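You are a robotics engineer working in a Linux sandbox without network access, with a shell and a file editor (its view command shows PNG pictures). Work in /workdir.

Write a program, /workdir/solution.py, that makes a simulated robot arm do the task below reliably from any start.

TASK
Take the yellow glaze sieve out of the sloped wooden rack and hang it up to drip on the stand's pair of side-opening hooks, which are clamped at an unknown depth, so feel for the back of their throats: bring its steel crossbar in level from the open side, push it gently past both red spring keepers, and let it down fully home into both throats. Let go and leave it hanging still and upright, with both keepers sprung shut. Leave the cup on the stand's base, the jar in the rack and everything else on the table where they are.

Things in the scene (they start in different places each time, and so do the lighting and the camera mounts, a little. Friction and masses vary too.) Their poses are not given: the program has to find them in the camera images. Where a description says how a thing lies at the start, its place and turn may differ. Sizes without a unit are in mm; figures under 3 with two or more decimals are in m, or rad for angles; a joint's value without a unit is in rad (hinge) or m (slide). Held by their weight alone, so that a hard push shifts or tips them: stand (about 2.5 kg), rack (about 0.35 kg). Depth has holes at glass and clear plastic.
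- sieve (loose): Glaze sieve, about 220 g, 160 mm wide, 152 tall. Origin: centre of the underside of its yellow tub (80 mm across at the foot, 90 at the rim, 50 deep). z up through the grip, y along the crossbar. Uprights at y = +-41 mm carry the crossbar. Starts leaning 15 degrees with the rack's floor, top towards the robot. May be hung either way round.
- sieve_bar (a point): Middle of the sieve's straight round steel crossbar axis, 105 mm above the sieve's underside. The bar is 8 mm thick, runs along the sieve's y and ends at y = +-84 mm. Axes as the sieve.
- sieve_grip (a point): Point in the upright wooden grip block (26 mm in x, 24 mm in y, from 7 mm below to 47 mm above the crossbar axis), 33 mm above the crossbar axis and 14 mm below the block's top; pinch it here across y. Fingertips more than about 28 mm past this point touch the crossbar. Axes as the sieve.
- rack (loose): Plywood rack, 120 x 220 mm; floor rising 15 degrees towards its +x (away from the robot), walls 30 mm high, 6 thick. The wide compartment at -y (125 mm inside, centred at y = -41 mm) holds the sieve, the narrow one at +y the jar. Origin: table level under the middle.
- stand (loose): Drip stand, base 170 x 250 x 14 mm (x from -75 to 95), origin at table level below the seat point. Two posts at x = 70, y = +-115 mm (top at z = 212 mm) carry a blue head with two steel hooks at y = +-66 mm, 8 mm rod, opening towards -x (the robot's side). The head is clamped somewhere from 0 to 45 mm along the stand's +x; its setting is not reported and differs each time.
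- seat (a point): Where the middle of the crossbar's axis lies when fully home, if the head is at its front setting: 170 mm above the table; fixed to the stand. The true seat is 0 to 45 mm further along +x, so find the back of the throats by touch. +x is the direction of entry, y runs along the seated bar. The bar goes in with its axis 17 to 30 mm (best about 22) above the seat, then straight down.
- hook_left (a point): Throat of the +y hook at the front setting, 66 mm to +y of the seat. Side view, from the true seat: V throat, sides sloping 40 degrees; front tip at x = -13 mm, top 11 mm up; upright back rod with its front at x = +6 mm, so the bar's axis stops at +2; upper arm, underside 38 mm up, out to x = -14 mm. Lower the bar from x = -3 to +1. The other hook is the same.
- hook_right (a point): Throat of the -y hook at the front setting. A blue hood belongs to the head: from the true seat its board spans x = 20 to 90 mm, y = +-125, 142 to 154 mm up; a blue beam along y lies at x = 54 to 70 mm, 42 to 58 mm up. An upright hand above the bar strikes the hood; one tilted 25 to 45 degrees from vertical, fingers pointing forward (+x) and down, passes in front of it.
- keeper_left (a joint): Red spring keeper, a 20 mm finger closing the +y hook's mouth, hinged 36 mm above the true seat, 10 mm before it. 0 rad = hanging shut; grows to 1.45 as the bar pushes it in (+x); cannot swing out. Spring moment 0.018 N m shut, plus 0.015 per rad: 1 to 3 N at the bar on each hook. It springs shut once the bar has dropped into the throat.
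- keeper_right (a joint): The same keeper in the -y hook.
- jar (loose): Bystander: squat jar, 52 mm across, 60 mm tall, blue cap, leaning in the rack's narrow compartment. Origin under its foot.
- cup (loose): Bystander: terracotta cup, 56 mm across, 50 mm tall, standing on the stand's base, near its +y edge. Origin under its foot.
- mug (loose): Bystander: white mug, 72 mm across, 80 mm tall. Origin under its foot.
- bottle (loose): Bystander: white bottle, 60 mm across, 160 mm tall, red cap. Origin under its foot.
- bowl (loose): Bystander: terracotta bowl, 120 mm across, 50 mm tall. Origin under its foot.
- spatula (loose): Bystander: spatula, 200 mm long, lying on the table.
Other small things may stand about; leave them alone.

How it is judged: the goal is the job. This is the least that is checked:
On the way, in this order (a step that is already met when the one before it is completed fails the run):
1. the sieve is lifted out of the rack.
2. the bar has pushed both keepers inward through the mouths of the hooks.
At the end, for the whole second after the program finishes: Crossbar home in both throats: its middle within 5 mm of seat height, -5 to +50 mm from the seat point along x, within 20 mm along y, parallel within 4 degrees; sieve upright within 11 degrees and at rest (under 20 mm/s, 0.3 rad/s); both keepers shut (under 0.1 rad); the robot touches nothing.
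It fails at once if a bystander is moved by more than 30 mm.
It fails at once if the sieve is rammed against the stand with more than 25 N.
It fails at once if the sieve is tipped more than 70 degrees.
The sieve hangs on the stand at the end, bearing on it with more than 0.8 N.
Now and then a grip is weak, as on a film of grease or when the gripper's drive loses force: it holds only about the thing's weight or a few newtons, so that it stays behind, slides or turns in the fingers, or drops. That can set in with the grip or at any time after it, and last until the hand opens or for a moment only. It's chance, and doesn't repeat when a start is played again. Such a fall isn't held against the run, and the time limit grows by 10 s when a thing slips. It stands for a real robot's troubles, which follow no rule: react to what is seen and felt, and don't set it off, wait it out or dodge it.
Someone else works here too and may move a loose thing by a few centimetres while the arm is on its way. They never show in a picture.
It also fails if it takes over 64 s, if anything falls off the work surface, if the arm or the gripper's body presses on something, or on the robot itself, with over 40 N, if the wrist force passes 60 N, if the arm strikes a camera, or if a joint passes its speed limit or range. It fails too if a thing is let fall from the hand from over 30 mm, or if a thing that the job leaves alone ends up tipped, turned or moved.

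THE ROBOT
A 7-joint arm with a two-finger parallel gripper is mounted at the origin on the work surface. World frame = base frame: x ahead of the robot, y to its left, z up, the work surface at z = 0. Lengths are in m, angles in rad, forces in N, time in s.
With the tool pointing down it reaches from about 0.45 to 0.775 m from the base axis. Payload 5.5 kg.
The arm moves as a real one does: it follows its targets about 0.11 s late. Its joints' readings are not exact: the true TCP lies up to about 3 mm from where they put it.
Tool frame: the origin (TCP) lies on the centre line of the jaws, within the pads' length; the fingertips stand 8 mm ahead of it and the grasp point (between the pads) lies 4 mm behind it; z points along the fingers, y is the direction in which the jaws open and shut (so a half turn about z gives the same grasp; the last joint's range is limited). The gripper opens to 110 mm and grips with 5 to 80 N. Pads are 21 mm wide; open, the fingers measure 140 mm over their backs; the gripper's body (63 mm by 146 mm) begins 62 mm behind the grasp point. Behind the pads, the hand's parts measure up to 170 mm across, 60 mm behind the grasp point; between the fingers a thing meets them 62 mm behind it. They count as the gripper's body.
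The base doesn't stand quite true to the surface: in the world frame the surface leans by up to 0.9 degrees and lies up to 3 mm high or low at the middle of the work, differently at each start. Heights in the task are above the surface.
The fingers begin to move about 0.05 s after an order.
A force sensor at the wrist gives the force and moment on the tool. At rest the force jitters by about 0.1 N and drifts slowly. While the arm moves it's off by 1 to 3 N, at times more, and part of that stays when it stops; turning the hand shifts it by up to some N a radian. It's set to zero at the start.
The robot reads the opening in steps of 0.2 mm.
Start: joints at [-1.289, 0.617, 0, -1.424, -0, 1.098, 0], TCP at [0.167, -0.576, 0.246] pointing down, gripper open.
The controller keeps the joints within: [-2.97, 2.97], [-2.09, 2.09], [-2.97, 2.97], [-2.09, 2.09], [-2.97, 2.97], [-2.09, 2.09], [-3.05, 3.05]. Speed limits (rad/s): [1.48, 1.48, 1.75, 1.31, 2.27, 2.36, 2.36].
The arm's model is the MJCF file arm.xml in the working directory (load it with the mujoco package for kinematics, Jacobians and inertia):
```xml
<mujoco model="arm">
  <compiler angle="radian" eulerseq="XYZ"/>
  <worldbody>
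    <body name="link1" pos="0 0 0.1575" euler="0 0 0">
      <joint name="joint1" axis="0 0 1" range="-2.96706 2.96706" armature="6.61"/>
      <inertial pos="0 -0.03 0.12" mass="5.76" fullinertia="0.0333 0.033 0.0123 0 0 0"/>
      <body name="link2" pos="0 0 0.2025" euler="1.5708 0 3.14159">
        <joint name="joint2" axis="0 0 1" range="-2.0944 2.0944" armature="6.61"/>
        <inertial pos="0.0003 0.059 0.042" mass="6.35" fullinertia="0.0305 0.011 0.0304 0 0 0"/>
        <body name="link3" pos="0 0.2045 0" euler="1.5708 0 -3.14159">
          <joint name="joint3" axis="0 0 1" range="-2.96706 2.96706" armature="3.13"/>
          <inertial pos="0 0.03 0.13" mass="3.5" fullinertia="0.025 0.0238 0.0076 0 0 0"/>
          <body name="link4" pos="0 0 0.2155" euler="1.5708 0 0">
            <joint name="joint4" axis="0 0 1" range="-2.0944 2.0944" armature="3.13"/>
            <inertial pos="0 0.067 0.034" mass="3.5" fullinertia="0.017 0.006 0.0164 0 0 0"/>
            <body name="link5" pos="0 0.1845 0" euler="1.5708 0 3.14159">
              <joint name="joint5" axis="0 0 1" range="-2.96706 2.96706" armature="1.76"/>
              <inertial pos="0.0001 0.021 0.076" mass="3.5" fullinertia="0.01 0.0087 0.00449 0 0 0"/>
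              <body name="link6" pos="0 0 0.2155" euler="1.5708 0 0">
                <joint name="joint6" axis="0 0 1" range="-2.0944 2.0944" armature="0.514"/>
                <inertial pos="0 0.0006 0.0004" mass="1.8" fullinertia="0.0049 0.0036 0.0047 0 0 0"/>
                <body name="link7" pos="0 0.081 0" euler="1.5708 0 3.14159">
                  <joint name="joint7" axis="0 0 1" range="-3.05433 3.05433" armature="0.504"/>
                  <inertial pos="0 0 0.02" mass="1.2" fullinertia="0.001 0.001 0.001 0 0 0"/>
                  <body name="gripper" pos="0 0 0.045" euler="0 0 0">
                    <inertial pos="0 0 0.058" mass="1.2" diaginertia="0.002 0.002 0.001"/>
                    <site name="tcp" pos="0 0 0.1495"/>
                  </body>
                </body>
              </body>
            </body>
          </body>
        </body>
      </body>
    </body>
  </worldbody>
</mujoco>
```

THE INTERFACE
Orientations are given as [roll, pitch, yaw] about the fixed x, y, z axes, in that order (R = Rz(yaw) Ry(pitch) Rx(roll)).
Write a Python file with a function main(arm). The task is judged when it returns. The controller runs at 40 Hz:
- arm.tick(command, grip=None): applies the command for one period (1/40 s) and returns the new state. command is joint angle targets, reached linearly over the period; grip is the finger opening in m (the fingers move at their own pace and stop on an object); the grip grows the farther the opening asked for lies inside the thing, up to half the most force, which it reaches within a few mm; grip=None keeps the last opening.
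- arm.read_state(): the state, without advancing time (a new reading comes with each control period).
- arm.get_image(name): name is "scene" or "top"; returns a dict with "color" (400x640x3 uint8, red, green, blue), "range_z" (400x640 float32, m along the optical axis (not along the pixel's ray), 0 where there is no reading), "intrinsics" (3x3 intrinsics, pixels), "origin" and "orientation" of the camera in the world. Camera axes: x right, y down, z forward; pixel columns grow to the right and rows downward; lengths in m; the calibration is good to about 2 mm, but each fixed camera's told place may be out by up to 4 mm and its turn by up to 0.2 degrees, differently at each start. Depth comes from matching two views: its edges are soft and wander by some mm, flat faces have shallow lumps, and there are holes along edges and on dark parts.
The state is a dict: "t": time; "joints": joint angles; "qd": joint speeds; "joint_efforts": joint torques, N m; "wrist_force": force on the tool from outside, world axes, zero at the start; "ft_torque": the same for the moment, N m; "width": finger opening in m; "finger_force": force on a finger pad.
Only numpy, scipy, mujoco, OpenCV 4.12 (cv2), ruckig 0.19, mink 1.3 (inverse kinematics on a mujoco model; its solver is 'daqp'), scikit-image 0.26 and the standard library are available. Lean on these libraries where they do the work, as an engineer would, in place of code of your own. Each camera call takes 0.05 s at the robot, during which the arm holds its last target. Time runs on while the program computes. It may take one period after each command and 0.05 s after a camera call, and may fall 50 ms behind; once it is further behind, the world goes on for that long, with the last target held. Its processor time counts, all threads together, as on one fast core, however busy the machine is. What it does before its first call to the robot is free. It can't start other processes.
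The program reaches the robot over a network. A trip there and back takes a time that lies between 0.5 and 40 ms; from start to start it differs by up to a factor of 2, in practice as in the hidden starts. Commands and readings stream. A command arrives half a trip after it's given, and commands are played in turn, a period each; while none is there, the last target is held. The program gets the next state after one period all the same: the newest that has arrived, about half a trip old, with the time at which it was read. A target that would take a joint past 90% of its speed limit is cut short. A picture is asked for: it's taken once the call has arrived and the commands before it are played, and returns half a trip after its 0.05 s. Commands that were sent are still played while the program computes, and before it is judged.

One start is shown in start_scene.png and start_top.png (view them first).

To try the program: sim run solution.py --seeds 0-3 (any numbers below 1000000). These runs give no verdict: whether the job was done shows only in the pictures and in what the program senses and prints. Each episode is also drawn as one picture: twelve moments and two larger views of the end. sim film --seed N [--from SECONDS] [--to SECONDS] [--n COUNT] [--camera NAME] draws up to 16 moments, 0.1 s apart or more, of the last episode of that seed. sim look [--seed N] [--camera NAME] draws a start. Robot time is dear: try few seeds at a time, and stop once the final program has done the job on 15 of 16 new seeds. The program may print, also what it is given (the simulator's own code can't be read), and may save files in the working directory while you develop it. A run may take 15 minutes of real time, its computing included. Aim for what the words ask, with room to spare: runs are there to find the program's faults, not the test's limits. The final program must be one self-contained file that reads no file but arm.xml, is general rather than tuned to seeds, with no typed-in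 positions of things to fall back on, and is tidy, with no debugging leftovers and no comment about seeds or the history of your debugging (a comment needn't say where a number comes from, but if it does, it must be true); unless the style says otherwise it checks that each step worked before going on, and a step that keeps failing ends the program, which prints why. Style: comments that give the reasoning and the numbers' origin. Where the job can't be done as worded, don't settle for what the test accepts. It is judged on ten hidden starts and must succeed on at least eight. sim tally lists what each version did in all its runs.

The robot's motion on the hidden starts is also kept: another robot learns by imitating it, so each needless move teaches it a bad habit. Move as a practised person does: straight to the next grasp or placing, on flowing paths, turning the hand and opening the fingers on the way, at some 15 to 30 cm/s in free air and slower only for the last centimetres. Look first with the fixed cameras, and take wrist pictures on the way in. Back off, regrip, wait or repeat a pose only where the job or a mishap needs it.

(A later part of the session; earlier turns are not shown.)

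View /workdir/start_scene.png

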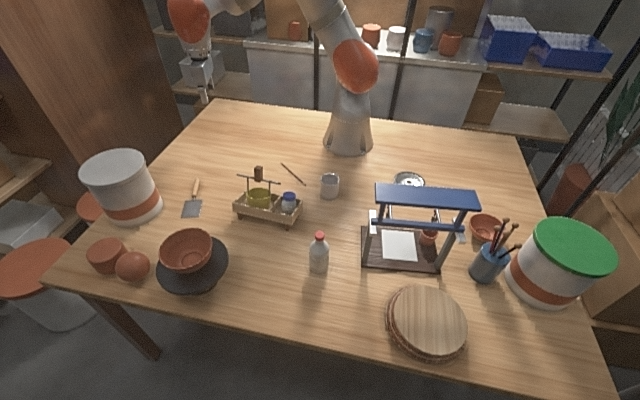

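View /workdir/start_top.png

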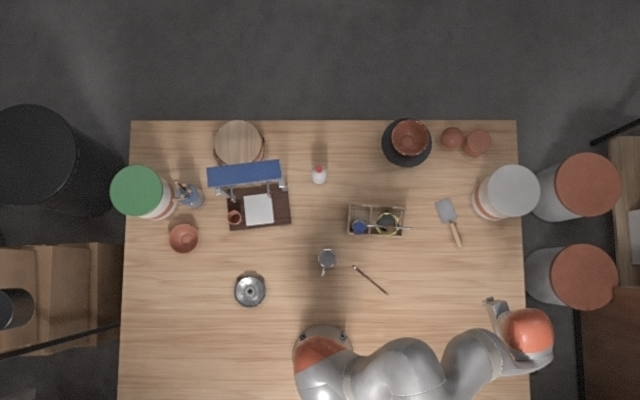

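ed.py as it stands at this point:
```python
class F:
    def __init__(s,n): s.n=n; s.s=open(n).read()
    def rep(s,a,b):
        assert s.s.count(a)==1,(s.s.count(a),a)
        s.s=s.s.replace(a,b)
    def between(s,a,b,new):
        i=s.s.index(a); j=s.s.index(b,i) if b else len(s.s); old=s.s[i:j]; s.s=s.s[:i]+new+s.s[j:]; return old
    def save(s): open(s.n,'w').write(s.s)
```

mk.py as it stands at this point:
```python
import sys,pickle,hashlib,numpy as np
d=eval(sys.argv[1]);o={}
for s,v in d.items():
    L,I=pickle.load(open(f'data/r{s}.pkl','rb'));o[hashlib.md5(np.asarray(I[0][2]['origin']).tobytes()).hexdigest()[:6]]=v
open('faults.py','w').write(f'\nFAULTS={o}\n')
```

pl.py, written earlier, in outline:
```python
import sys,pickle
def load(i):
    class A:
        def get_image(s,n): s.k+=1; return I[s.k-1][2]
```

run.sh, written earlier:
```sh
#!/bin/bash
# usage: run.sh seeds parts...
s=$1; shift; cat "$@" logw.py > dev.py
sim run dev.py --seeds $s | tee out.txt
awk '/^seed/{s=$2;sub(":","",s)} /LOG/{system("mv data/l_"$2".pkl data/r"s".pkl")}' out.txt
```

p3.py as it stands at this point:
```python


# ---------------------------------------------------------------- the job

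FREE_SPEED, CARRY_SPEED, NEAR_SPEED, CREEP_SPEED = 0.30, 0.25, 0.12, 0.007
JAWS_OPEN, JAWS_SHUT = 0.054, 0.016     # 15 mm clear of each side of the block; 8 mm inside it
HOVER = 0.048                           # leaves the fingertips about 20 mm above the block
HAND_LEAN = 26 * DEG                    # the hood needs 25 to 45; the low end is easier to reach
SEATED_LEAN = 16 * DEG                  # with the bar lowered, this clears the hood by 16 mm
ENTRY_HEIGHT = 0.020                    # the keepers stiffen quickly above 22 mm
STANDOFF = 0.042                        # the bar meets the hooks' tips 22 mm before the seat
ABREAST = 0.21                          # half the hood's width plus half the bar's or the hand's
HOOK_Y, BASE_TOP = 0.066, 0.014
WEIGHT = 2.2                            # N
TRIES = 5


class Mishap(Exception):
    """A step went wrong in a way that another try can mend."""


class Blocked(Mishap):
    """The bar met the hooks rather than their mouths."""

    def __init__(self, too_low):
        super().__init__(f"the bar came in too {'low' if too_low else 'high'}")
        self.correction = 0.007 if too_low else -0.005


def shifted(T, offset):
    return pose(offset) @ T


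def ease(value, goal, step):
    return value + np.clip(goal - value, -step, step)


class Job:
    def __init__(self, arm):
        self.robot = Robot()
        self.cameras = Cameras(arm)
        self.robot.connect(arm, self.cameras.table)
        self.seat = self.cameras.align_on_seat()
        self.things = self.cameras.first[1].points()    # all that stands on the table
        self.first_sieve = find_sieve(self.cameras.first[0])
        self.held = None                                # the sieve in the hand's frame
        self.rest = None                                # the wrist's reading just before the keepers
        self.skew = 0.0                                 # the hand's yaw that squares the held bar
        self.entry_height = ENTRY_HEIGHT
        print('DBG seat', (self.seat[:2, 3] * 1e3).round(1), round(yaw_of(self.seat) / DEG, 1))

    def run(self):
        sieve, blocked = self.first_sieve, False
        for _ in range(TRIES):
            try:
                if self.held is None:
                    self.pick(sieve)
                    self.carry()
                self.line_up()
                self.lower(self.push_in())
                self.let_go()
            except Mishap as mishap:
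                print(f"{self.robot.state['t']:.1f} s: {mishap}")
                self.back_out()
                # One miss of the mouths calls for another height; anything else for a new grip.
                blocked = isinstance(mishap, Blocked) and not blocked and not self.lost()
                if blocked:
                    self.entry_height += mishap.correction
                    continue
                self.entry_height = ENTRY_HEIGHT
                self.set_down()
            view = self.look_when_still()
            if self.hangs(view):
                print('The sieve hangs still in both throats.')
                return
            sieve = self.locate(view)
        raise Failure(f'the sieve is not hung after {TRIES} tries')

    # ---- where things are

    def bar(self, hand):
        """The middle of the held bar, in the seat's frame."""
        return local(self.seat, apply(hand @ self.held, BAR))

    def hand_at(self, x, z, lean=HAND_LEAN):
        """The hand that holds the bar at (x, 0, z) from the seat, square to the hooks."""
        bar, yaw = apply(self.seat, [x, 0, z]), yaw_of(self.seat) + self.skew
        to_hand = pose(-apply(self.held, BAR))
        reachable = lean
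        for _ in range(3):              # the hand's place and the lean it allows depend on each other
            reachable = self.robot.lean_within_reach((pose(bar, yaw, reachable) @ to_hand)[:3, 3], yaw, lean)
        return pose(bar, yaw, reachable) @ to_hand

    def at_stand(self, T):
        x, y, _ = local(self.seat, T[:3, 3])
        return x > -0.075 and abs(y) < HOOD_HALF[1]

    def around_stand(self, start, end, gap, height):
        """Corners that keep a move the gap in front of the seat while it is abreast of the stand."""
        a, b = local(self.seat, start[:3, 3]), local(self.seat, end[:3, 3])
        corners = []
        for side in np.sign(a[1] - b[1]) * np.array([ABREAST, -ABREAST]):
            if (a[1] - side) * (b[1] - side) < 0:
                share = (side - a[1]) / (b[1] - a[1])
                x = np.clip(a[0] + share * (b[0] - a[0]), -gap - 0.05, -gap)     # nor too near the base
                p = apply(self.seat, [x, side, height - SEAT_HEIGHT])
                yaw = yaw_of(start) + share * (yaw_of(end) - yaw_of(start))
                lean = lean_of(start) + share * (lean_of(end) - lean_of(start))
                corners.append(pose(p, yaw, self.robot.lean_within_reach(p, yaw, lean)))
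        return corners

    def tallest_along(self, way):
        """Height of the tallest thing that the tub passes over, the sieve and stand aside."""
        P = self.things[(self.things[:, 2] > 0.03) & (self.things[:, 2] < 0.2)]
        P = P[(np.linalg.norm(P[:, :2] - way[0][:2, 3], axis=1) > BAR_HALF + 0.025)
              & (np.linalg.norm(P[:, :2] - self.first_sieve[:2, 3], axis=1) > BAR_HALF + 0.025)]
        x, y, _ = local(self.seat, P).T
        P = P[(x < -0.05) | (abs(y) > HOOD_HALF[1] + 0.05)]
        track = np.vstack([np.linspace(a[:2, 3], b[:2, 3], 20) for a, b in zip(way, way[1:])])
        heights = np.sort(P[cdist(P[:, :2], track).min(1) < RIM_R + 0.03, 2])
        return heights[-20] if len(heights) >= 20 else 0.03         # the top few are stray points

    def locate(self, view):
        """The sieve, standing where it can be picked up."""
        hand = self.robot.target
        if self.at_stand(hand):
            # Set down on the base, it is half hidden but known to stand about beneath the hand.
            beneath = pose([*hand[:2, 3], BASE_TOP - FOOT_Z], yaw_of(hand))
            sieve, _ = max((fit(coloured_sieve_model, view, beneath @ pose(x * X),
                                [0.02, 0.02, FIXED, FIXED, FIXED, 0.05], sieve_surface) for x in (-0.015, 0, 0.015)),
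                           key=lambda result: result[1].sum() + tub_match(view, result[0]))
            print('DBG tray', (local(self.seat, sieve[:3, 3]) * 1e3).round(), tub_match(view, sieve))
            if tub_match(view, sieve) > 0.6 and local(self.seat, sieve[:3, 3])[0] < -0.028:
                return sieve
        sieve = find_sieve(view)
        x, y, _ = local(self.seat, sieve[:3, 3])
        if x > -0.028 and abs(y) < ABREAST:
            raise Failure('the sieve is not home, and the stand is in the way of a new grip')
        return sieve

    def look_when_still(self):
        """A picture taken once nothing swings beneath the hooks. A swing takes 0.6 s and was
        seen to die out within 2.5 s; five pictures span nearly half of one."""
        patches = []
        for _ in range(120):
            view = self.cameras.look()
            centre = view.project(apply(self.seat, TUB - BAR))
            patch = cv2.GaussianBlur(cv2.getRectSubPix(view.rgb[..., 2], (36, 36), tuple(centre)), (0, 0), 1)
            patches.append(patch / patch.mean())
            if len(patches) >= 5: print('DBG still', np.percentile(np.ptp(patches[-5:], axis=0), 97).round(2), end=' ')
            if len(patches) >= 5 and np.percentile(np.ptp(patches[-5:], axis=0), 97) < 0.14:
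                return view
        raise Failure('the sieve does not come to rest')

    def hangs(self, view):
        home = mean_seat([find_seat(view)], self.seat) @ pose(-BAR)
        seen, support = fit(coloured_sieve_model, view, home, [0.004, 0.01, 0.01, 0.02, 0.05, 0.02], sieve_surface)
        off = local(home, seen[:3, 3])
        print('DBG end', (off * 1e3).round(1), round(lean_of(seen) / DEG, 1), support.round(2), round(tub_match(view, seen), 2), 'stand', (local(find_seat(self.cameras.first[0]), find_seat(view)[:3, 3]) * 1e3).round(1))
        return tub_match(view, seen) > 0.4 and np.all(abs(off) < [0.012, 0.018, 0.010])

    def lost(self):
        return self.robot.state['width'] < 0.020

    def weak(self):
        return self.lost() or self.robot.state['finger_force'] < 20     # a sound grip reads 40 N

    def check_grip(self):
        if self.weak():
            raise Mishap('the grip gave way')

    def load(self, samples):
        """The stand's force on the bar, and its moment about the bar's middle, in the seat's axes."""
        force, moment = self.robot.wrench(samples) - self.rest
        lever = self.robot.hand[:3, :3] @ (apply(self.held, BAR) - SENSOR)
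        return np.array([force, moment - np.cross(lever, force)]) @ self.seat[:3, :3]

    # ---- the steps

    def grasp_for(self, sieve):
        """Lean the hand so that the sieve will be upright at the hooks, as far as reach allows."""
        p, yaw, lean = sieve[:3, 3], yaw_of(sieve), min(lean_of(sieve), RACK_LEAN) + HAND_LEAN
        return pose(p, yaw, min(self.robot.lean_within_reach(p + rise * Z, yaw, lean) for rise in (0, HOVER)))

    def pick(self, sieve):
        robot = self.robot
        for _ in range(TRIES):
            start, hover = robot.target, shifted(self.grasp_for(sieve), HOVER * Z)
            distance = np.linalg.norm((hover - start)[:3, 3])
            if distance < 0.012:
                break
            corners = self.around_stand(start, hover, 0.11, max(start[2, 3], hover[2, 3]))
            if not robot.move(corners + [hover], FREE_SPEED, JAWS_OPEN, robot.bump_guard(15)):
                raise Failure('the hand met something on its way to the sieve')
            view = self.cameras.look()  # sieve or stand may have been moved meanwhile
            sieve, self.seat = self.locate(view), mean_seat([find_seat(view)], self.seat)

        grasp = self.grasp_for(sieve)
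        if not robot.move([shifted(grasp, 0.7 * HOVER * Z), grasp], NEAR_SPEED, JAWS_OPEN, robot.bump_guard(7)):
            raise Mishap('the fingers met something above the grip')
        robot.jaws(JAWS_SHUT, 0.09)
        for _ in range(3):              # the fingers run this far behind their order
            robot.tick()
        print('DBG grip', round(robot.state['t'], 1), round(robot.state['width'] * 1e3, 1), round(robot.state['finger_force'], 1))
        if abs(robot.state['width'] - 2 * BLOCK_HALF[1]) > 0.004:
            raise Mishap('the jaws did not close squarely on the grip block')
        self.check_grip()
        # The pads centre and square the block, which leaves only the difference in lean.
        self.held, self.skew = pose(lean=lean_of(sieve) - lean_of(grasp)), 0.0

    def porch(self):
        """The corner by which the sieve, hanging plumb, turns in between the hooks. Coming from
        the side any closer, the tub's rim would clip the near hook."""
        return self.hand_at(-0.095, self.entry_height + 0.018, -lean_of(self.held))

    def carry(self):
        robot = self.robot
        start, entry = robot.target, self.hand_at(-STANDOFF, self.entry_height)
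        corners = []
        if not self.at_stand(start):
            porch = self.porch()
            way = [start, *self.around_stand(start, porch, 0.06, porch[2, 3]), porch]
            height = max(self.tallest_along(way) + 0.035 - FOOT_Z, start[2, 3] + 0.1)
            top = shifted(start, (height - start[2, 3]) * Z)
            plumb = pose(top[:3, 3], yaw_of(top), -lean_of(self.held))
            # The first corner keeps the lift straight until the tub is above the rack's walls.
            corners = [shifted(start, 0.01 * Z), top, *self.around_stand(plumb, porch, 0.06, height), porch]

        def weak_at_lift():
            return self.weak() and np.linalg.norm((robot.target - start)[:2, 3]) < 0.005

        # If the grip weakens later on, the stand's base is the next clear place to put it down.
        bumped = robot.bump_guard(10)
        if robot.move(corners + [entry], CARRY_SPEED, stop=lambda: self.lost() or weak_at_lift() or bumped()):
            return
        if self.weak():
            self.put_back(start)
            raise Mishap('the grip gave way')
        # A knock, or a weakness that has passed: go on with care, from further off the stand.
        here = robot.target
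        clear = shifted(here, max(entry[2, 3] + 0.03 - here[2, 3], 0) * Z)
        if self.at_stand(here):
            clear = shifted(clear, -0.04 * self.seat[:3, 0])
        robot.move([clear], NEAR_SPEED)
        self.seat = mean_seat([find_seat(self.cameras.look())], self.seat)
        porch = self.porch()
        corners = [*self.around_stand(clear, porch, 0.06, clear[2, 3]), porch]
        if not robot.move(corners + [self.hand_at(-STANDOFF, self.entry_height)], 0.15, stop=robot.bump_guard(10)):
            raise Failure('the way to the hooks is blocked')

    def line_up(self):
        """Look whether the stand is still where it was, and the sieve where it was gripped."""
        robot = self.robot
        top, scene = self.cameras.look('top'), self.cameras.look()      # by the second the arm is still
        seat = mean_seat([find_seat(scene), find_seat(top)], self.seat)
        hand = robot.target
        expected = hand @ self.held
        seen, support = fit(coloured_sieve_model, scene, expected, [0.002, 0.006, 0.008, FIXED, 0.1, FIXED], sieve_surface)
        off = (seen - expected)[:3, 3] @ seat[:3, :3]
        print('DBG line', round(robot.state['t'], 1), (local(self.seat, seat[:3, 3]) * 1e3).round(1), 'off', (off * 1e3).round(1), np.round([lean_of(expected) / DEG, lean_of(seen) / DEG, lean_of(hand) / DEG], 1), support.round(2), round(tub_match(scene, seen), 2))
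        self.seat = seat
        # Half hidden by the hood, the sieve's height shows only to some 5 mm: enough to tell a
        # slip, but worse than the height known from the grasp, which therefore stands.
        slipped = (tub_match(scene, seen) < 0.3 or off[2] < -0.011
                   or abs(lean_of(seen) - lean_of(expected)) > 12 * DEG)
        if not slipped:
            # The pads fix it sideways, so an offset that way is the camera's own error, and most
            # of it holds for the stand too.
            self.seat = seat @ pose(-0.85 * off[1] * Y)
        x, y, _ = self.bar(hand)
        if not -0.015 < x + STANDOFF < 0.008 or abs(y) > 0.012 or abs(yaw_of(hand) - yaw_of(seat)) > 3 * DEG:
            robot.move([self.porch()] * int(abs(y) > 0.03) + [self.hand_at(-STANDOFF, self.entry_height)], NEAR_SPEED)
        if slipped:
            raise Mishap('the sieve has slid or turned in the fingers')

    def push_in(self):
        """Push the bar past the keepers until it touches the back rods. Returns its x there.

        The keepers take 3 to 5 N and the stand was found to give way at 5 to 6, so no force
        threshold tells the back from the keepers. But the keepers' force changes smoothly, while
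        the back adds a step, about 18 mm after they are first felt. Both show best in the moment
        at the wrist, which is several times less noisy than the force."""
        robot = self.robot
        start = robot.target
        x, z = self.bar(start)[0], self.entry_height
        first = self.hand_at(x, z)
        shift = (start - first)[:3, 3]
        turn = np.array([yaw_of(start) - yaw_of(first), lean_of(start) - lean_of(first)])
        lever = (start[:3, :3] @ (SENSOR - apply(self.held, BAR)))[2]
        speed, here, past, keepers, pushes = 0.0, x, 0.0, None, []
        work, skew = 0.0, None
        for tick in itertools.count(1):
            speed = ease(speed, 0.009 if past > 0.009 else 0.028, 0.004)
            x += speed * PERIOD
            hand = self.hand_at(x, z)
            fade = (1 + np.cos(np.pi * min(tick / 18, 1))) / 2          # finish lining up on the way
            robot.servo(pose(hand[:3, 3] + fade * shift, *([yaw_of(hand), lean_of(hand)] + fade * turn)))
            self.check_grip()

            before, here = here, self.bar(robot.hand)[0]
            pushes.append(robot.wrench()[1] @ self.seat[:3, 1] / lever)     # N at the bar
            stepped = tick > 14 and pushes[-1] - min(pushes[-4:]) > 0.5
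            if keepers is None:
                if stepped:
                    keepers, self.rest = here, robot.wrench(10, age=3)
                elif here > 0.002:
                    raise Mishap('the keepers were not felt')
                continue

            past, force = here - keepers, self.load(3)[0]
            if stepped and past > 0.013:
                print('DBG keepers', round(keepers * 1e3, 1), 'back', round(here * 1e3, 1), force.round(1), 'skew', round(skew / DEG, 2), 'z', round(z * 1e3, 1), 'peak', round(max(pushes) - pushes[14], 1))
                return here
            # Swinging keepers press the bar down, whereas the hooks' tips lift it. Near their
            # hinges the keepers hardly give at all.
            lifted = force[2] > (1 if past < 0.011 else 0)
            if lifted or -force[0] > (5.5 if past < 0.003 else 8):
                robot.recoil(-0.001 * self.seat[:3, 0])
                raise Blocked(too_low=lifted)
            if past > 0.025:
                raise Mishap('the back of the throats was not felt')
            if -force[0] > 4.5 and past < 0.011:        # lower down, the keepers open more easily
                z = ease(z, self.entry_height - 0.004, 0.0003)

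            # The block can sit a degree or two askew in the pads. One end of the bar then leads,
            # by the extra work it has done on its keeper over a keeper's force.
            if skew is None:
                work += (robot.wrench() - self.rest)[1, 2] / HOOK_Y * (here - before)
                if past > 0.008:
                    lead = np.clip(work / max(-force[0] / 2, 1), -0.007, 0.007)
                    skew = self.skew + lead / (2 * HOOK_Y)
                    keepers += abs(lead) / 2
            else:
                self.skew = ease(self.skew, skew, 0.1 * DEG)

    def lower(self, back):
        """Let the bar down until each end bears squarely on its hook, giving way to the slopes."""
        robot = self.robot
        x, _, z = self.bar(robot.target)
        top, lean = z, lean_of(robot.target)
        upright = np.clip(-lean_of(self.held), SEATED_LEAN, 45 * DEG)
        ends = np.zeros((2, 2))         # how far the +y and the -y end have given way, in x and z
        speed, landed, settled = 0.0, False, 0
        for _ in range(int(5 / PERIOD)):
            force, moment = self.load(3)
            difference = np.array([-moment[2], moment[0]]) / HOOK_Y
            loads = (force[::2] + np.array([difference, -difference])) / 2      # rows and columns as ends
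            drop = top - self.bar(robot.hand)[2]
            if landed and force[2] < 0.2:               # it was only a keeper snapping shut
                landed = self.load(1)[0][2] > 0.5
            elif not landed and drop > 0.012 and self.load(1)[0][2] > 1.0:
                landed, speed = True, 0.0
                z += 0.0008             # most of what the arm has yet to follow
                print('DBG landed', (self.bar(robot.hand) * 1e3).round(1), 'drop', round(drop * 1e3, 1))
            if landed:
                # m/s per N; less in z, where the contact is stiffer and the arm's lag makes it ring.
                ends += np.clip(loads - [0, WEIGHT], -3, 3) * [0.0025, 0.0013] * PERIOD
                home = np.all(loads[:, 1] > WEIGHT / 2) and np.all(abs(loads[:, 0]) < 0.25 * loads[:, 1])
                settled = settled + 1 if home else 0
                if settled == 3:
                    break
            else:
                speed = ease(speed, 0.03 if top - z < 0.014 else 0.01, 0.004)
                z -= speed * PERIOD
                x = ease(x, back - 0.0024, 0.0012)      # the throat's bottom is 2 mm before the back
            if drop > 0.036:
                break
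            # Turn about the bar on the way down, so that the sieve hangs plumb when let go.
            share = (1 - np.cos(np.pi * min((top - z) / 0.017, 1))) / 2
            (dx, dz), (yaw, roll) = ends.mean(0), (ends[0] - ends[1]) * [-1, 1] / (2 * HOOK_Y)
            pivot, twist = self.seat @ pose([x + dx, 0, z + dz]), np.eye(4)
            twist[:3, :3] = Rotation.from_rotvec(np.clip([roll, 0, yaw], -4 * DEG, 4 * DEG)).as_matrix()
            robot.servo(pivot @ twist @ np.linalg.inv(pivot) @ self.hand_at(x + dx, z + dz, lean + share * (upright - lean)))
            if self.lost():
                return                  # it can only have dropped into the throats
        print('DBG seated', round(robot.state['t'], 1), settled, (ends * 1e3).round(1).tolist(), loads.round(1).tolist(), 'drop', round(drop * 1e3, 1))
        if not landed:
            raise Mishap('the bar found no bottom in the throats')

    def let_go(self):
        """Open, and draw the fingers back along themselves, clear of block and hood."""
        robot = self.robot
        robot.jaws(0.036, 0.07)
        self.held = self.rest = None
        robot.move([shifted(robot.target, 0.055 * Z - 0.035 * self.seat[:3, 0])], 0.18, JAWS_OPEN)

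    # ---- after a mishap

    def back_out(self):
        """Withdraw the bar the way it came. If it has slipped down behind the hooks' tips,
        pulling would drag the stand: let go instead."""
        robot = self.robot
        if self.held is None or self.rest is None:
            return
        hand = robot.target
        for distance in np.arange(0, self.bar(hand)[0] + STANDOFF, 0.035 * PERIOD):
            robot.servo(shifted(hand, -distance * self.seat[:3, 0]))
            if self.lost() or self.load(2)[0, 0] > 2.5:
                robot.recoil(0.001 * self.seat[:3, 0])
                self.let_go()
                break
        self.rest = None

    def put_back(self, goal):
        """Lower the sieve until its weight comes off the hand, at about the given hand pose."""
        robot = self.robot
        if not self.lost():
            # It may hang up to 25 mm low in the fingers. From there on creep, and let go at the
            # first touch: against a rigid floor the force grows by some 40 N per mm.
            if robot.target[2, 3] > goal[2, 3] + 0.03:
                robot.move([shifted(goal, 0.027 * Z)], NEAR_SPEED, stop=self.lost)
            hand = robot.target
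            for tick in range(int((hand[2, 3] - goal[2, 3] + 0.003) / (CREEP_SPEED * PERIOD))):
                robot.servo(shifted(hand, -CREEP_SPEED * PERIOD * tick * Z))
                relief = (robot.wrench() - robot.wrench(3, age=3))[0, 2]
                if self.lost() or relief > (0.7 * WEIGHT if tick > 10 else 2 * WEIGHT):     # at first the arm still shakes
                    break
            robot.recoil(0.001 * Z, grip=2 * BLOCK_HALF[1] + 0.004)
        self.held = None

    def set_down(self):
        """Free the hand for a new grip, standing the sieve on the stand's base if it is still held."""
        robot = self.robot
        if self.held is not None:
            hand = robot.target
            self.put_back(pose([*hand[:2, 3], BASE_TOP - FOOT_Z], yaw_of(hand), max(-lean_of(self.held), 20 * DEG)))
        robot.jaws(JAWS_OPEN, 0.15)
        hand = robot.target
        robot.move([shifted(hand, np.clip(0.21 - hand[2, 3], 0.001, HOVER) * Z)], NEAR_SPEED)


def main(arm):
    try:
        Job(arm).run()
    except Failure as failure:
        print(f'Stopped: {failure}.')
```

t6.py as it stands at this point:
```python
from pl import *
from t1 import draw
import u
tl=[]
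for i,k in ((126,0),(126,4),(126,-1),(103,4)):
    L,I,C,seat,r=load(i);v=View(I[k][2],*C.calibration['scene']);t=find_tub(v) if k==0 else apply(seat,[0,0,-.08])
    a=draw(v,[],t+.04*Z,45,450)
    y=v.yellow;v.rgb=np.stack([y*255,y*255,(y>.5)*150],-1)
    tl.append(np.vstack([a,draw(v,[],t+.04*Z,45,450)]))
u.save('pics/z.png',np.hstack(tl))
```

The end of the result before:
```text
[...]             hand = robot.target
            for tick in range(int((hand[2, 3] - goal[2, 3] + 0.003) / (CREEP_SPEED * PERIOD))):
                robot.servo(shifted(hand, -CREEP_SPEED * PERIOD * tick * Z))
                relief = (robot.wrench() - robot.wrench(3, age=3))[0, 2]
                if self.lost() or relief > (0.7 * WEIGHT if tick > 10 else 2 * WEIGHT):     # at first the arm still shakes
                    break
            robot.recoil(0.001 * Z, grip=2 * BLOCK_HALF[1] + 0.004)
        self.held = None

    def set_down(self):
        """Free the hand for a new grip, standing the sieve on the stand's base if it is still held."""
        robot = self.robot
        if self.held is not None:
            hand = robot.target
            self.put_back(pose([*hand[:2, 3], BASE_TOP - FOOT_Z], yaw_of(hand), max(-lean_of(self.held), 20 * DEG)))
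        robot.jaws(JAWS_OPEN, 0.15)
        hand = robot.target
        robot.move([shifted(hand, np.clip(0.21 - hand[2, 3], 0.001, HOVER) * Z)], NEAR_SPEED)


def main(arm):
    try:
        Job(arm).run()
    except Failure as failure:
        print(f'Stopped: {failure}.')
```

```bash
cd /workdir; python - <<'E'
from ed import F
f=F('p3.py')
f.rep("and not blocked and not self.lost()","and not blocked and self.held is not None")
f.rep('''        if self.held is None or self.rest is None:
            return
        hand = robot.target
''','''        if self.held is None:
            return
        if self.rest is None:
            self.rest = robot.wrench(10)
        hand = robot.target
''')
f.between("        def weak_at_lift():","        here = robot.target\n        clear",'''        def above_start(within):
            return np.linalg.norm((robot.target - start)[:2, 3]) < within

        def trouble():
            # Once under way with a weak grip, the stand's base is the next clear place to put it down.
            return self.lost() or bumped() or (self.weak() and above_start(0.005))

        bumped = robot.bump_guard(10)
        if robot.move(corners + [entry], CARRY_SPEED, stop=trouble):
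            return
        if self.lost() or above_start(0.025):
            self.put_back(start)
            raise Mishap('the grip gave way or the sieve caught')
        # A knock, as when the stand has been moved: draw back, look again and come in slowly.
''')
f.between("    def look_when_still(self):","    def hangs(",'''    def look_when_still(self):
        """A picture taken once nothing swings beneath the hooks, or after 4 s: swings were seen
        to die out within 2.5 s. A swing takes 0.6 s, so five pictures span a third of one."""
        patches = []
        for _ in range(80):
            view = self.cameras.look()
            centre = tuple(view.project(apply(self.seat, TUB - BAR)))
            patch = cv2.GaussianBlur(cv2.getRectSubPix(view.rgb, (40, 40), centre).sum(2), (0, 0), 2)
            patches.append(patch / patch.mean())
            if len(patches) >= 5: print('DBG still', np.percentile(np.ptp(patches[-5:], axis=0), 97).round(3), end=' ')
            if len(patches) >= 5 and np.percentile(np.ptp(patches[-5:], axis=0), 97) < 0.045:
                break
        return view

''')
f.rep("hangs still in","hangs in")
f.save()
f=F('logw.py');f.rep("(l.L,l.I)","(l.L,l.I[:14])");f.save()
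f=F('inj.py');f.rep("    st={","""    if step=='sieve': self.first_sieve=pose(dw)@self.first_sieve; return
    if step=='stand':
        c=self.carry
        def cc(): self.seat=self.seat@pose(dw,delay); c(); self.carry=c
        self.carry=cc; return
    st={""");f.save()
E
python mk.py "{3:('sieve',0,0,(.025,-.025,0)),126:('stand',.06,0,(.015,.03,0)),14:('stand',0,0,(.035,0,0)),142:('stand',0,0,(-.02,-.025,0))}"; bash run.sh 3,14,126,142 p1.py p2.py p3.py faults.py inj.py | grep -v -E "LOG|printed|DBG seat |landed|drawn"| sed 's/ DBG still//g'
```

```text
seed 3: ran (15.67 s, 0.2 s of it while the program computed)
  peaks (forces smoothed over 0.04 s; joint_speed as a share of its limit): {'wrist_N': 6.1, 'joint_speed': 0.59}
    DBG sieve [493.6 206.5 160.7] [-1.7 15.2  0.1] [0.48 0.62 0.55]
    FAULT ('sieve', 0, 0, (0.025, -0.025, 0))
    DBG sieve [493.3 206.6 160.9] [-2.4 15.2  0.1] [0.45 0.56 0.55]
    DBG sieve [493.6 206.6 161.7] [-2.8 15.2  0.1] [0.44 0.64 0.54]
    DBG grip 6.0 24.2 39.2
    DBG line 8.8 [1.4 0.3 0. ] off [-1.3  2.1 -0.3] [13.8 13.2 26. ] [0.34 0.11 0.16 0.3 ] 0.93
    DBG keepers -16.0 back 2.6 [-3.   0.1 -2.8] skew -1.38 z 20.0 peak 5.1
    DBG seated 13.0 3 [[0.2, -1.5], [0.1, -0.1]] [[0.2, 1.7], [-0.0, 2.8]] drop 21.6
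    0.055 0.046 0.041 DBG end [-1.2  0.9  0.2] -1.5 [0.39 0.29 0.   0.49] 0.98 stand [-0.4  0.4  0. ]
    The sieve hangs in both throats.
seed 14: ran (15.79 s, 0.15 s of it while the program computed)
  peaks (forces smoothed over 0.04 s; joint_speed as a share of its limit): {'wrist_N': 6.74, 'joint_speed': 0.46}
    DBG sieve [519.3 152.2 160.7] [ 5.8 15.1  0.1] [0.38 0.53 0.56]
    FAULT ('stand', 0, 0, (0.035, 0, 0))
    DBG sieve [519.5 152.2 160.9] [ 5.9 15.1  0.1] [0.4  0.56 0.57]
    DBG grip 5.2 24.0 39.4
    DBG line 8.0 [-36.4  -0.3   0. ] off [-0.1  6.1  1.3] [17.6 11.4 26. ] [0.28 0.29 0.29 0.38] 0.91
    DBG keepers -11.8 back 6.7 [-3.   0.2 -2.5] skew -0.19 z 20.0 peak 5.4
    DBG seated 13.2 3 [[0.3, -1.0], [0.6, -0.4]] [[0.4, 2.5], [0.1, 1.7]] drop 20.4
    0.035 DBG end [0.5 1.7 1.2] -0.9 [0.32 0.27 0.03 0.4 ] 0.94 stand [ 0.1 -0.5 -0. ]
    The sieve hangs in both throats.
seed 126: ran (15.39 s, 0.12 s of it while the program computed)
  peaks (forces smoothed over 0.04 s; joint_speed as a share of its limit): {'wrist_N': 6.44, 'joint_speed': 0.6}
    DBG sieve [ 507.8 -336.9  162.2] [ 7.7 15.1  0. ] [0.37 0.51 0.51]
    FAULT ('stand', 0.06, 0, (0.015, 0.03, 0))
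    DBG sieve [ 509.3 -337.   161.1] [11.6 15.1 -0.1] [0.38 0.65 0.47]
    DBG grip 4.0 24.0 39.4
    DBG line 7.3 [-16.3 -28.7   0. ] off [-0.3  1.4  0. ] [ 0.1 -0.1 26. ] [0.27 0.11 0.04 0.1 ] 0.47
    DBG keepers -13.1 back 5.8 [-2.9  0.1 -2.5] skew 1.54 z 20.0 peak 4.8
    DBG seated 12.7 3 [[-0.0, -0.3], [-0.1, -2.0]] [[-0.0, 2.4], [-0.4, 2.2]] drop 22.0
    0.048 0.009 DBG end [-1.3 -0.9  2.7] -0.7 [0.29 0.18 0.01 0.13] 0.85 stand [0.5 0.6 0. ]
    The sieve hangs in both throats.
seed 142: ran (16.47 s, 0.12 s of it while the program computed)
  peaks (forces smoothed over 0.04 s; joint_speed as a share of its limit): {'wrist_N': 6.48, 'joint_speed': 0.51}
    DBG sieve [468.2 175.8 163.4] [-3.  15.3  0.1] [0.38 0.47 0.45]
    FAULT ('stand', 0, 0, (-0.02, -0.025, 0))
    DBG sieve [467.2 175.8 163.1] [-3.3 15.3  0.1] [0.36 0.47 0.46]
    DBG grip 5.3 23.8 40.0
    DBG line 8.3 [20.2 25.1  0. ] off [-0.7  5.2 -1.4] [21.4 23.3 26. ] [0.33 0.   0.15 0.55] 0.85
    DBG keepers -16.9 back 0.8 [-2.3  0.2 -2.7] skew 0.1 z 20.0 peak 4.0
    DBG seated 13.1 3 [[1.4, -1.2], [0.5, -0.8]] [[0.0, 2.4], [-0.4, 2.3]] drop 18.6
    0.24 0.234 0.175 0.131 0.071 0.117 0.157 0.16 0.135 0.102 0.056 0.107 0.118 0.105 0.085 0.035 DBG end [ 0.6 -0.3 -1.3] -1.4 [0.29 0.38 0.   0.55] 0.93 stand [ 0.4 -0.1  0. ]
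    The sieve hangs in both throats.
4 run
```

```bash
cd /workdir; python - <<'E'
from ed import F
f=F('p3.py')
f.s=f.s.replace("len(patches) >= 5","len(patches) >= 8").replace("patches[-5:]","patches[-8:]").replace("97) < 0.045:","97) < 0.035:")
f.rep("so five pictures span a third of one.","so eight pictures span over half of one.")
f.rep("seen, support = fit(coloured_sieve_model, view, home","seen, _ = fit(coloured_sieve_model, view, home")
f.rep("seen, support = fit(coloured_sieve_model, scene,","seen, _ = fit(coloured_sieve_model, scene,")
f.rep('''            raise Mishap('the bar found no bottom in the throats')
''','''            raise Mishap('the bar found no bottom in the throats')
        print(f'Felt the back, then lowered the bar {drop * 1000:.0f} mm; the hooks bear {loads[0, 1]:.1f} and '
              f"{loads[1, 1]:.1f} N{'' if settled else ', but not squarely'}.")
''')
f.rep('''            robot.servo(pivot @ twist @ np.linalg.inv(pivot) @ self.hand_at(x + dx, z + dz, lean + share * (upright - lean)))''',
'''            hand = self.hand_at(x + dx, z + dz, lean + share * (upright - lean))
            robot.servo(pivot @ twist @ np.linalg.inv(pivot) @ hand)''')
f.rep("so that the sieve hangs plumb when let go.","to bring the sieve as near plumb as the hood allows.")
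f.rep('''2 * WEIGHT):     # at first the arm still shakes''','''2 * WEIGHT):   # at first it shakes''')
f.rep("            robot.move([self.porch()] * int(abs(y) > 0.03) + [self","            corners = [self.porch()] if abs(y) > 0.03 else []\n            robot.move(corners + [self")
f.rep("    def hangs(self, view):\n",'    def hangs(self, view):\n        """Whether the sieve is seen where it would hang, to within what the camera can tell."""\n')
f.rep("    def pick(self, sieve):\n",'    def pick(self, sieve):\n        """Go to just above the grip block, look once more, and pinch it."""\n')
f.rep("    def carry(self):\n",'    def carry(self):\n        """Lift the sieve and bring it before the hooks\' mouths in one move."""\n')
f.rep("draw the fingers back along themselves,","draw the fingers up and back,")
f.rep("# the keepers stiffen quickly above 22 mm","# the keepers resist more the higher they are pushed")
f.save()
E
cat p1.py p2.py p3.py | grep -v DBG > solution.py; python -m py_compile solution.py; awk 'length>120' solution.py; wc -l solution.py; sim run solution.py --seeds 2000-2007 | grep -v printed
```

```text
1002 solution.py
seed 2000: ran (16.97 s, 0.15 s of it while the program computed)
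  peaks (forces smoothed over 0.04 s; joint_speed as a share of its limit): {'wrist_N': 5.78, 'joint_speed': 0.6}
    Felt the back, then lowered the bar 21 mm; the hooks bear 1.5 and 2.3 N.
    The sieve hangs in both throats.
seed 2001: ran (16.7 s, 0.14 s of it while the program computed)
  peaks (forces smoothed over 0.04 s; joint_speed as a share of its limit): {'wrist_N': 6.36, 'joint_speed': 0.46}
    Felt the back, then lowered the bar 21 mm; the hooks bear 2.3 and 1.9 N.
    The sieve hangs in both throats.
seed 2002: ran (15.04 s, 0.15 s of it while the program computed)
  peaks (forces smoothed over 0.04 s; joint_speed as a share of its limit): {'wrist_N': 6.4, 'joint_speed': 0.6}
    Felt the back, then lowered the bar 18 mm; the hooks bear 2.3 and 4.5 N.
    The sieve hangs in both throats.
seed 2003: ran (17.22 s, 0.15 s of it while the program computed)
  peaks (forces smoothed over 0.04 s; joint_speed as a share of its limit): {'wrist_N': 5.55, 'joint_speed': 0.52}
    Felt the back, then lowered the bar 19 mm; the hooks bear 2.2 and 2.1 N.
    The sieve hangs in both throats.
seed 2004: ran (15.12 s, 0.12 s of it while the program computed)
  peaks (forces smoothed over 0.04 s; joint_speed as a share of its limit): {'wrist_N': 6.04, 'joint_speed': 0.59}
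    Felt the back, then lowered the bar 18 mm; the hooks bear 3.2 and 1.8 N.
    The sieve hangs in both throats.
seed 2005: ran (14.7 s, 0.15 s of it while the program computed)
  peaks (forces smoothed over 0.04 s; joint_speed as a share of its limit): {'wrist_N': 6.95, 'joint_speed': 0.6}
    Felt the back, then lowered the bar 24 mm; the hooks bear 2.2 and 2.2 N.
    The sieve hangs in both throats.
seed 2006: ran (14.37 s, 0.14 s of it while the program computed)
  peaks (forces smoothed over 0.04 s; joint_speed as a share of its limit): {'wrist_N': 6.44, 'joint_speed': 0.61}
    Felt the back, then lowered the bar 22 mm; the hooks bear 1.4 and 1.5 N.
    The sieve hangs in both throats.
seed 2007: ran (15.43 s, 0.15 s of it while the program computed)
  peaks (forces smoothed over 0.04 s; joint_speed as a share of its limit): {'wrist_N': 6.37, 'joint_speed': 0.63}
    Felt the back, then lowered the bar 21 mm; the hooks bear 2.4 and 1.3 N.
    The sieve hangs in both throats.
seed 2000 drawn, picture: /workdir/pics/film_145_2000.png
seed 2001 drawn, picture: /workdir/pics/film_145_2001.png
seed 2002 drawn, picture: /workdir/pics/film_145_2002.png
seed 2003 drawn, picture: /workdir/pics/film_145_2003.png
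seed 2004 drawn, picture: /workdir/pics/film_145_2004.png
seed 2005 drawn, picture: /workdir/pics/film_145_2005.png
seed 2006 drawn, picture: /workdir/pics/film_145_2006.png
seed 2007 drawn, picture: /workdir/pics/film_145_2007.png
8 run
```

```bash
cd /workdir; sim run solution.py --seeds 2008-2015 | grep -v -E "printed|drawn"; python - <<'E'
import cv2,glob,numpy as np
t=[]
for s in range(2000,2016):
    a=cv2.imread(glob.glob(f'pics/film_*_{s}.png')[0]);c=cv2.resize(a[830:1010,730:1110],None,fx=1.3,fy=1.3,interpolation=2);cv2.putText(c,str(s),(3,14),0,.5,(0,0,0),2);t.append(c)
cv2.imwrite('pics/z.png',np.vstack([np.hstack(t[k:k+4]) for k in range(0,16,4)]))
E
```

View /workdir/pics/z.png

View /workdir/pics/film_145_2003.png

```text
seed 2008: ran (15.82 s, 0.19 s of it while the program computed)
  peaks (forces smoothed over 0.04 s; joint_speed as a share of its limit): {'wrist_N': 5.93, 'joint_speed': 0.43}
    Felt the back, then lowered the bar 22 mm; the hooks bear 1.6 and 2.1 N.
    The sieve hangs in both throats.
seed 2009: ran (14.62 s, 0.14 s of it while the program computed)
  peaks (forces smoothed over 0.04 s; joint_speed as a share of its limit): {'wrist_N': 5.47, 'joint_speed': 0.6}
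    Felt the back, then lowered the bar 20 mm; the hooks bear 2.2 and 2.7 N.
    The sieve hangs in both throats.
seed 2010: ran (15.02 s, 0.15 s of it while the program computed)
  peaks (forces smoothed over 0.04 s; joint_speed as a share of its limit): {'wrist_N': 6.37, 'joint_speed': 0.62}
    Felt the back, then lowered the bar 21 mm; the hooks bear 2.2 and 1.6 N.
    The sieve hangs in both throats.
seed 2011: ran (15.27 s, 0.15 s of it while the program computed)
  peaks (forces smoothed over 0.04 s; joint_speed as a share of its limit): {'wrist_N': 5.67, 'joint_speed': 0.47}
    Felt the back, then lowered the bar 21 mm; the hooks bear 3.0 and 1.3 N.
    The sieve hangs in both throats.
seed 2012: ran (14.27 s, 0.12 s of it while the program computed)
  peaks (forces smoothed over 0.04 s; joint_speed as a share of its limit): {'wrist_N': 5.79, 'joint_speed': 0.6}
    Felt the back, then lowered the bar 21 mm; the hooks bear 2.4 and 1.9 N.
    The sieve hangs in both throats.
seed 2013: ran (15.89 s, 0.16 s of it while the program computed)
  peaks (forces smoothed over 0.04 s; joint_speed as a share of its limit): {'wrist_N': 7.21, 'joint_speed': 0.51}
    Felt the back, then lowered the bar 23 mm; the hooks bear 1.8 and 2.5 N.
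    The sieve hangs in both throats.
seed 2014: ran (14.17 s, 0.12 s of it while the program computed)
  peaks (forces smoothed over 0.04 s; joint_speed as a share of its limit): {'wrist_N': 6.06, 'joint_speed': 0.6}
    Felt the back, then lowered the bar 21 mm; the hooks bear 2.6 and 1.6 N.
    The sieve hangs in both throats.
seed 2015: ran (16.64 s, 0.15 s of it while the program computed)
  peaks (forces smoothed over 0.04 s; joint_speed as a share of its limit): {'wrist_N': 6.14, 'joint_speed': 0.48}
    Felt the back, then lowered the bar 22 mm; the hooks bear 1.6 and 2.4 N.
    The sieve hangs in both throats.
8 run
```

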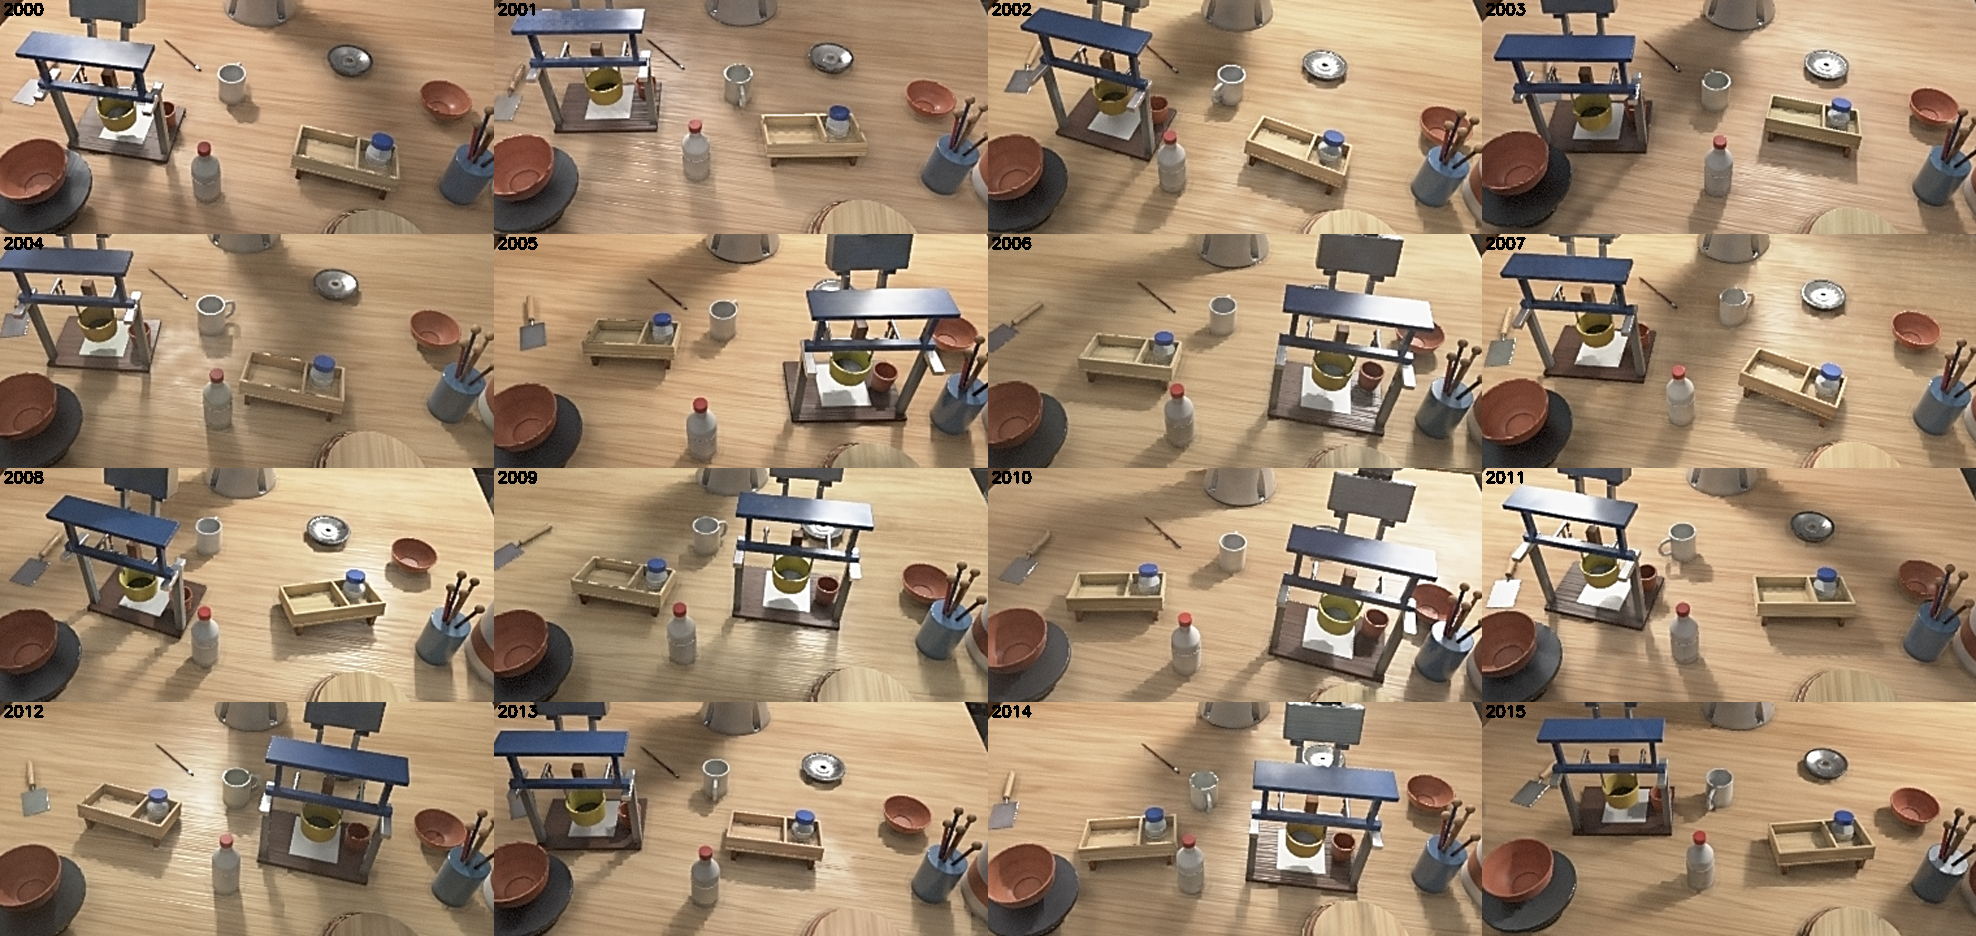

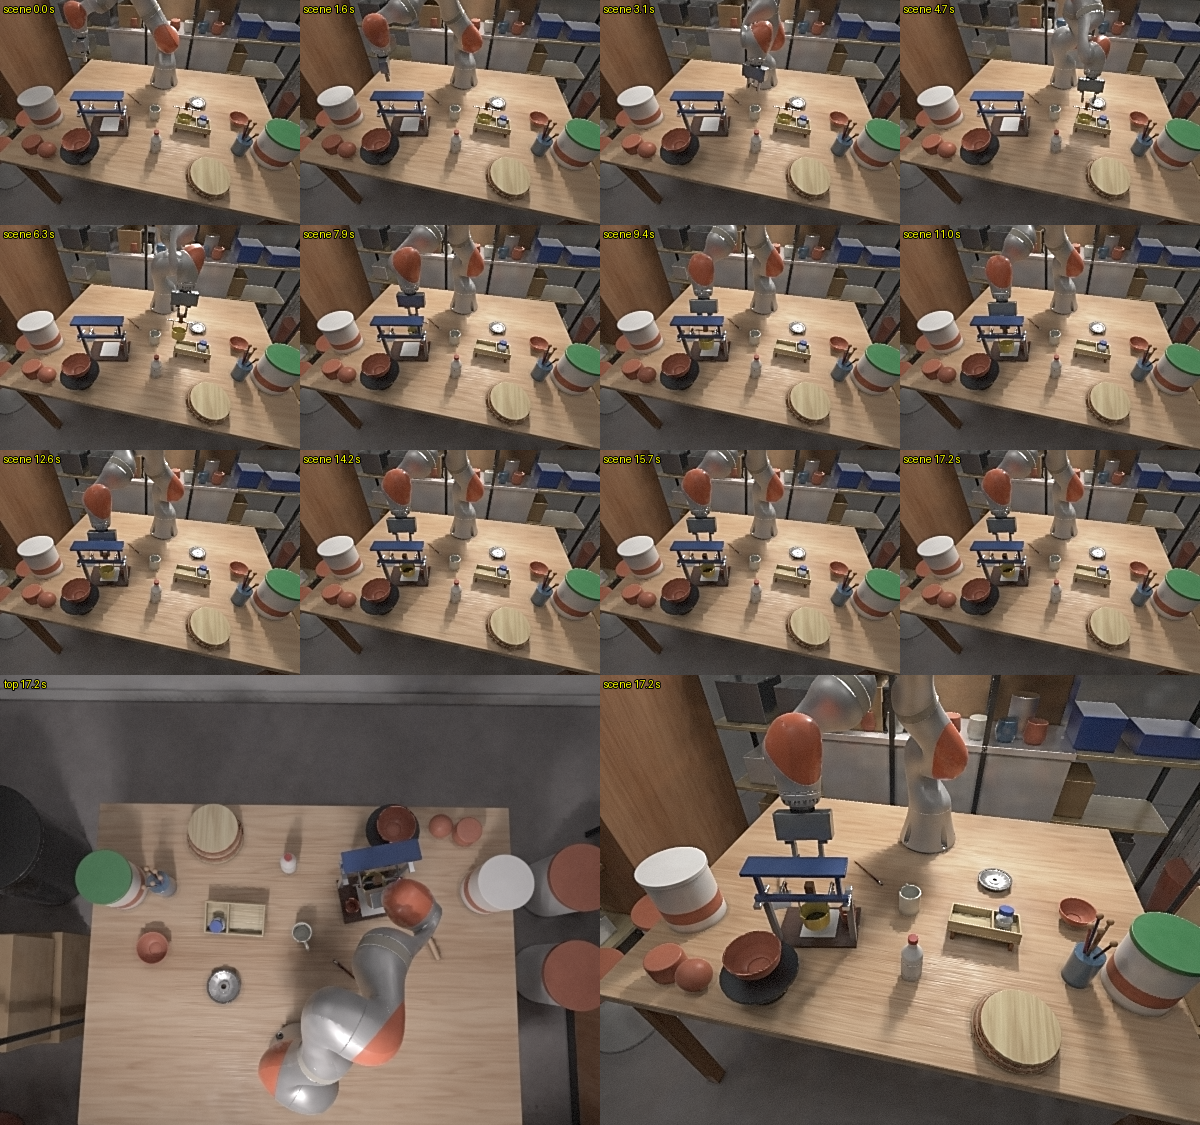

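```bash
cd /workdir; cat > t8.py <<'E'
from pl import *
import io,contextlib
for i in (3,6,7,9,10,12,13,14,126,130,142,153,155):
    L,I,C,seat,r=load(i)
    with contextlib.redirect_stdout(io.StringIO()): T=find_sieve(C.first[0])
    u,v=C.first[0].project(apply(T,[0,.11,-.085])).astype(int)
    a=I[0][2]['color'][v-12:v+12,u-12:u+14];b=I[-1][2]['color'][v-18:v+18,u-18:u+20]
    m=cv2.minMaxLoc(cv2.matchTemplate(b,a,cv2.TM_CCOEFF_NORMED));print(i,np.array(m[3])-6,round(m[1],2),end='; ')
E
python t8.py; echo; grep -n -i -E "dbg|seed|pickle|open\(" solution.py; grep -n "print(" solution.py; python - <<'E'
import re
s=open('/workdir/solution.py').read()
print('unused:',[n for n in set(re.findall(r'def (\w+)',s))|set(re.findall(r'\b[A-Z][A-Z_]{3,}\b',s)) if len(re.findall(r'\b'+n+r'\b',s))<2])
E
sim tally | tail -4
```

```text
3 [0 0] 1.0; 6 [0 0] 0.94; 7 [0 0] 0.99; 9 [0 0] 0.99; 10 [0 0] 0.98; 12 [0 0] 1.0; 13 [0 0] 0.99; 14 [0 0] 1.0; 126 [0 0] 0.9; 130 [0 0] 0.96; 142 [0 0] 1.0; 153 [0 0] 0.97; 155 [0 0] 0.7; 
625:                print(f"{self.robot.state['t']:.1f} s: {mishap}")
636:                print('The sieve hangs in both throats.')
941:        print(f'Felt the back, then lowered the bar {drop * 1000:.0f} mm; the hooks bear {loads[0, 1]:.1f} and '
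1002:        print(f'Stopped: {failure}.')
unused: ['MORPH_CLOSE', 'main', 'CC_STAT_AREA', 'INTER_LINEAR', 'BORDER_REPLICATE', 'MORPH_ELLIPSE']
version 14, dev.py: 4 runs, on seeds 100,126,153,155; peak wrist force 2 N, highest fall 0 mm, largest shift of a thing to be left alone 0 mm
version 15, dev.py: 5 runs, on seeds 100,126,130,153,155; peak wrist force 7 N, highest fall 0 mm, largest shift of a thing to be left alone 0 mm
version 16, dev.py: 4 runs, on seeds 3,14,126,142; peak wrist force 7 N, highest fall 0 mm, largest shift of a thing to be left alone 0 mm
version 17, solution.py as it stands: 16 runs, on seeds 2000-2015; peak wrist force 7 N, highest fall 0 mm, largest shift of a thing to be left alone 0 mm
```

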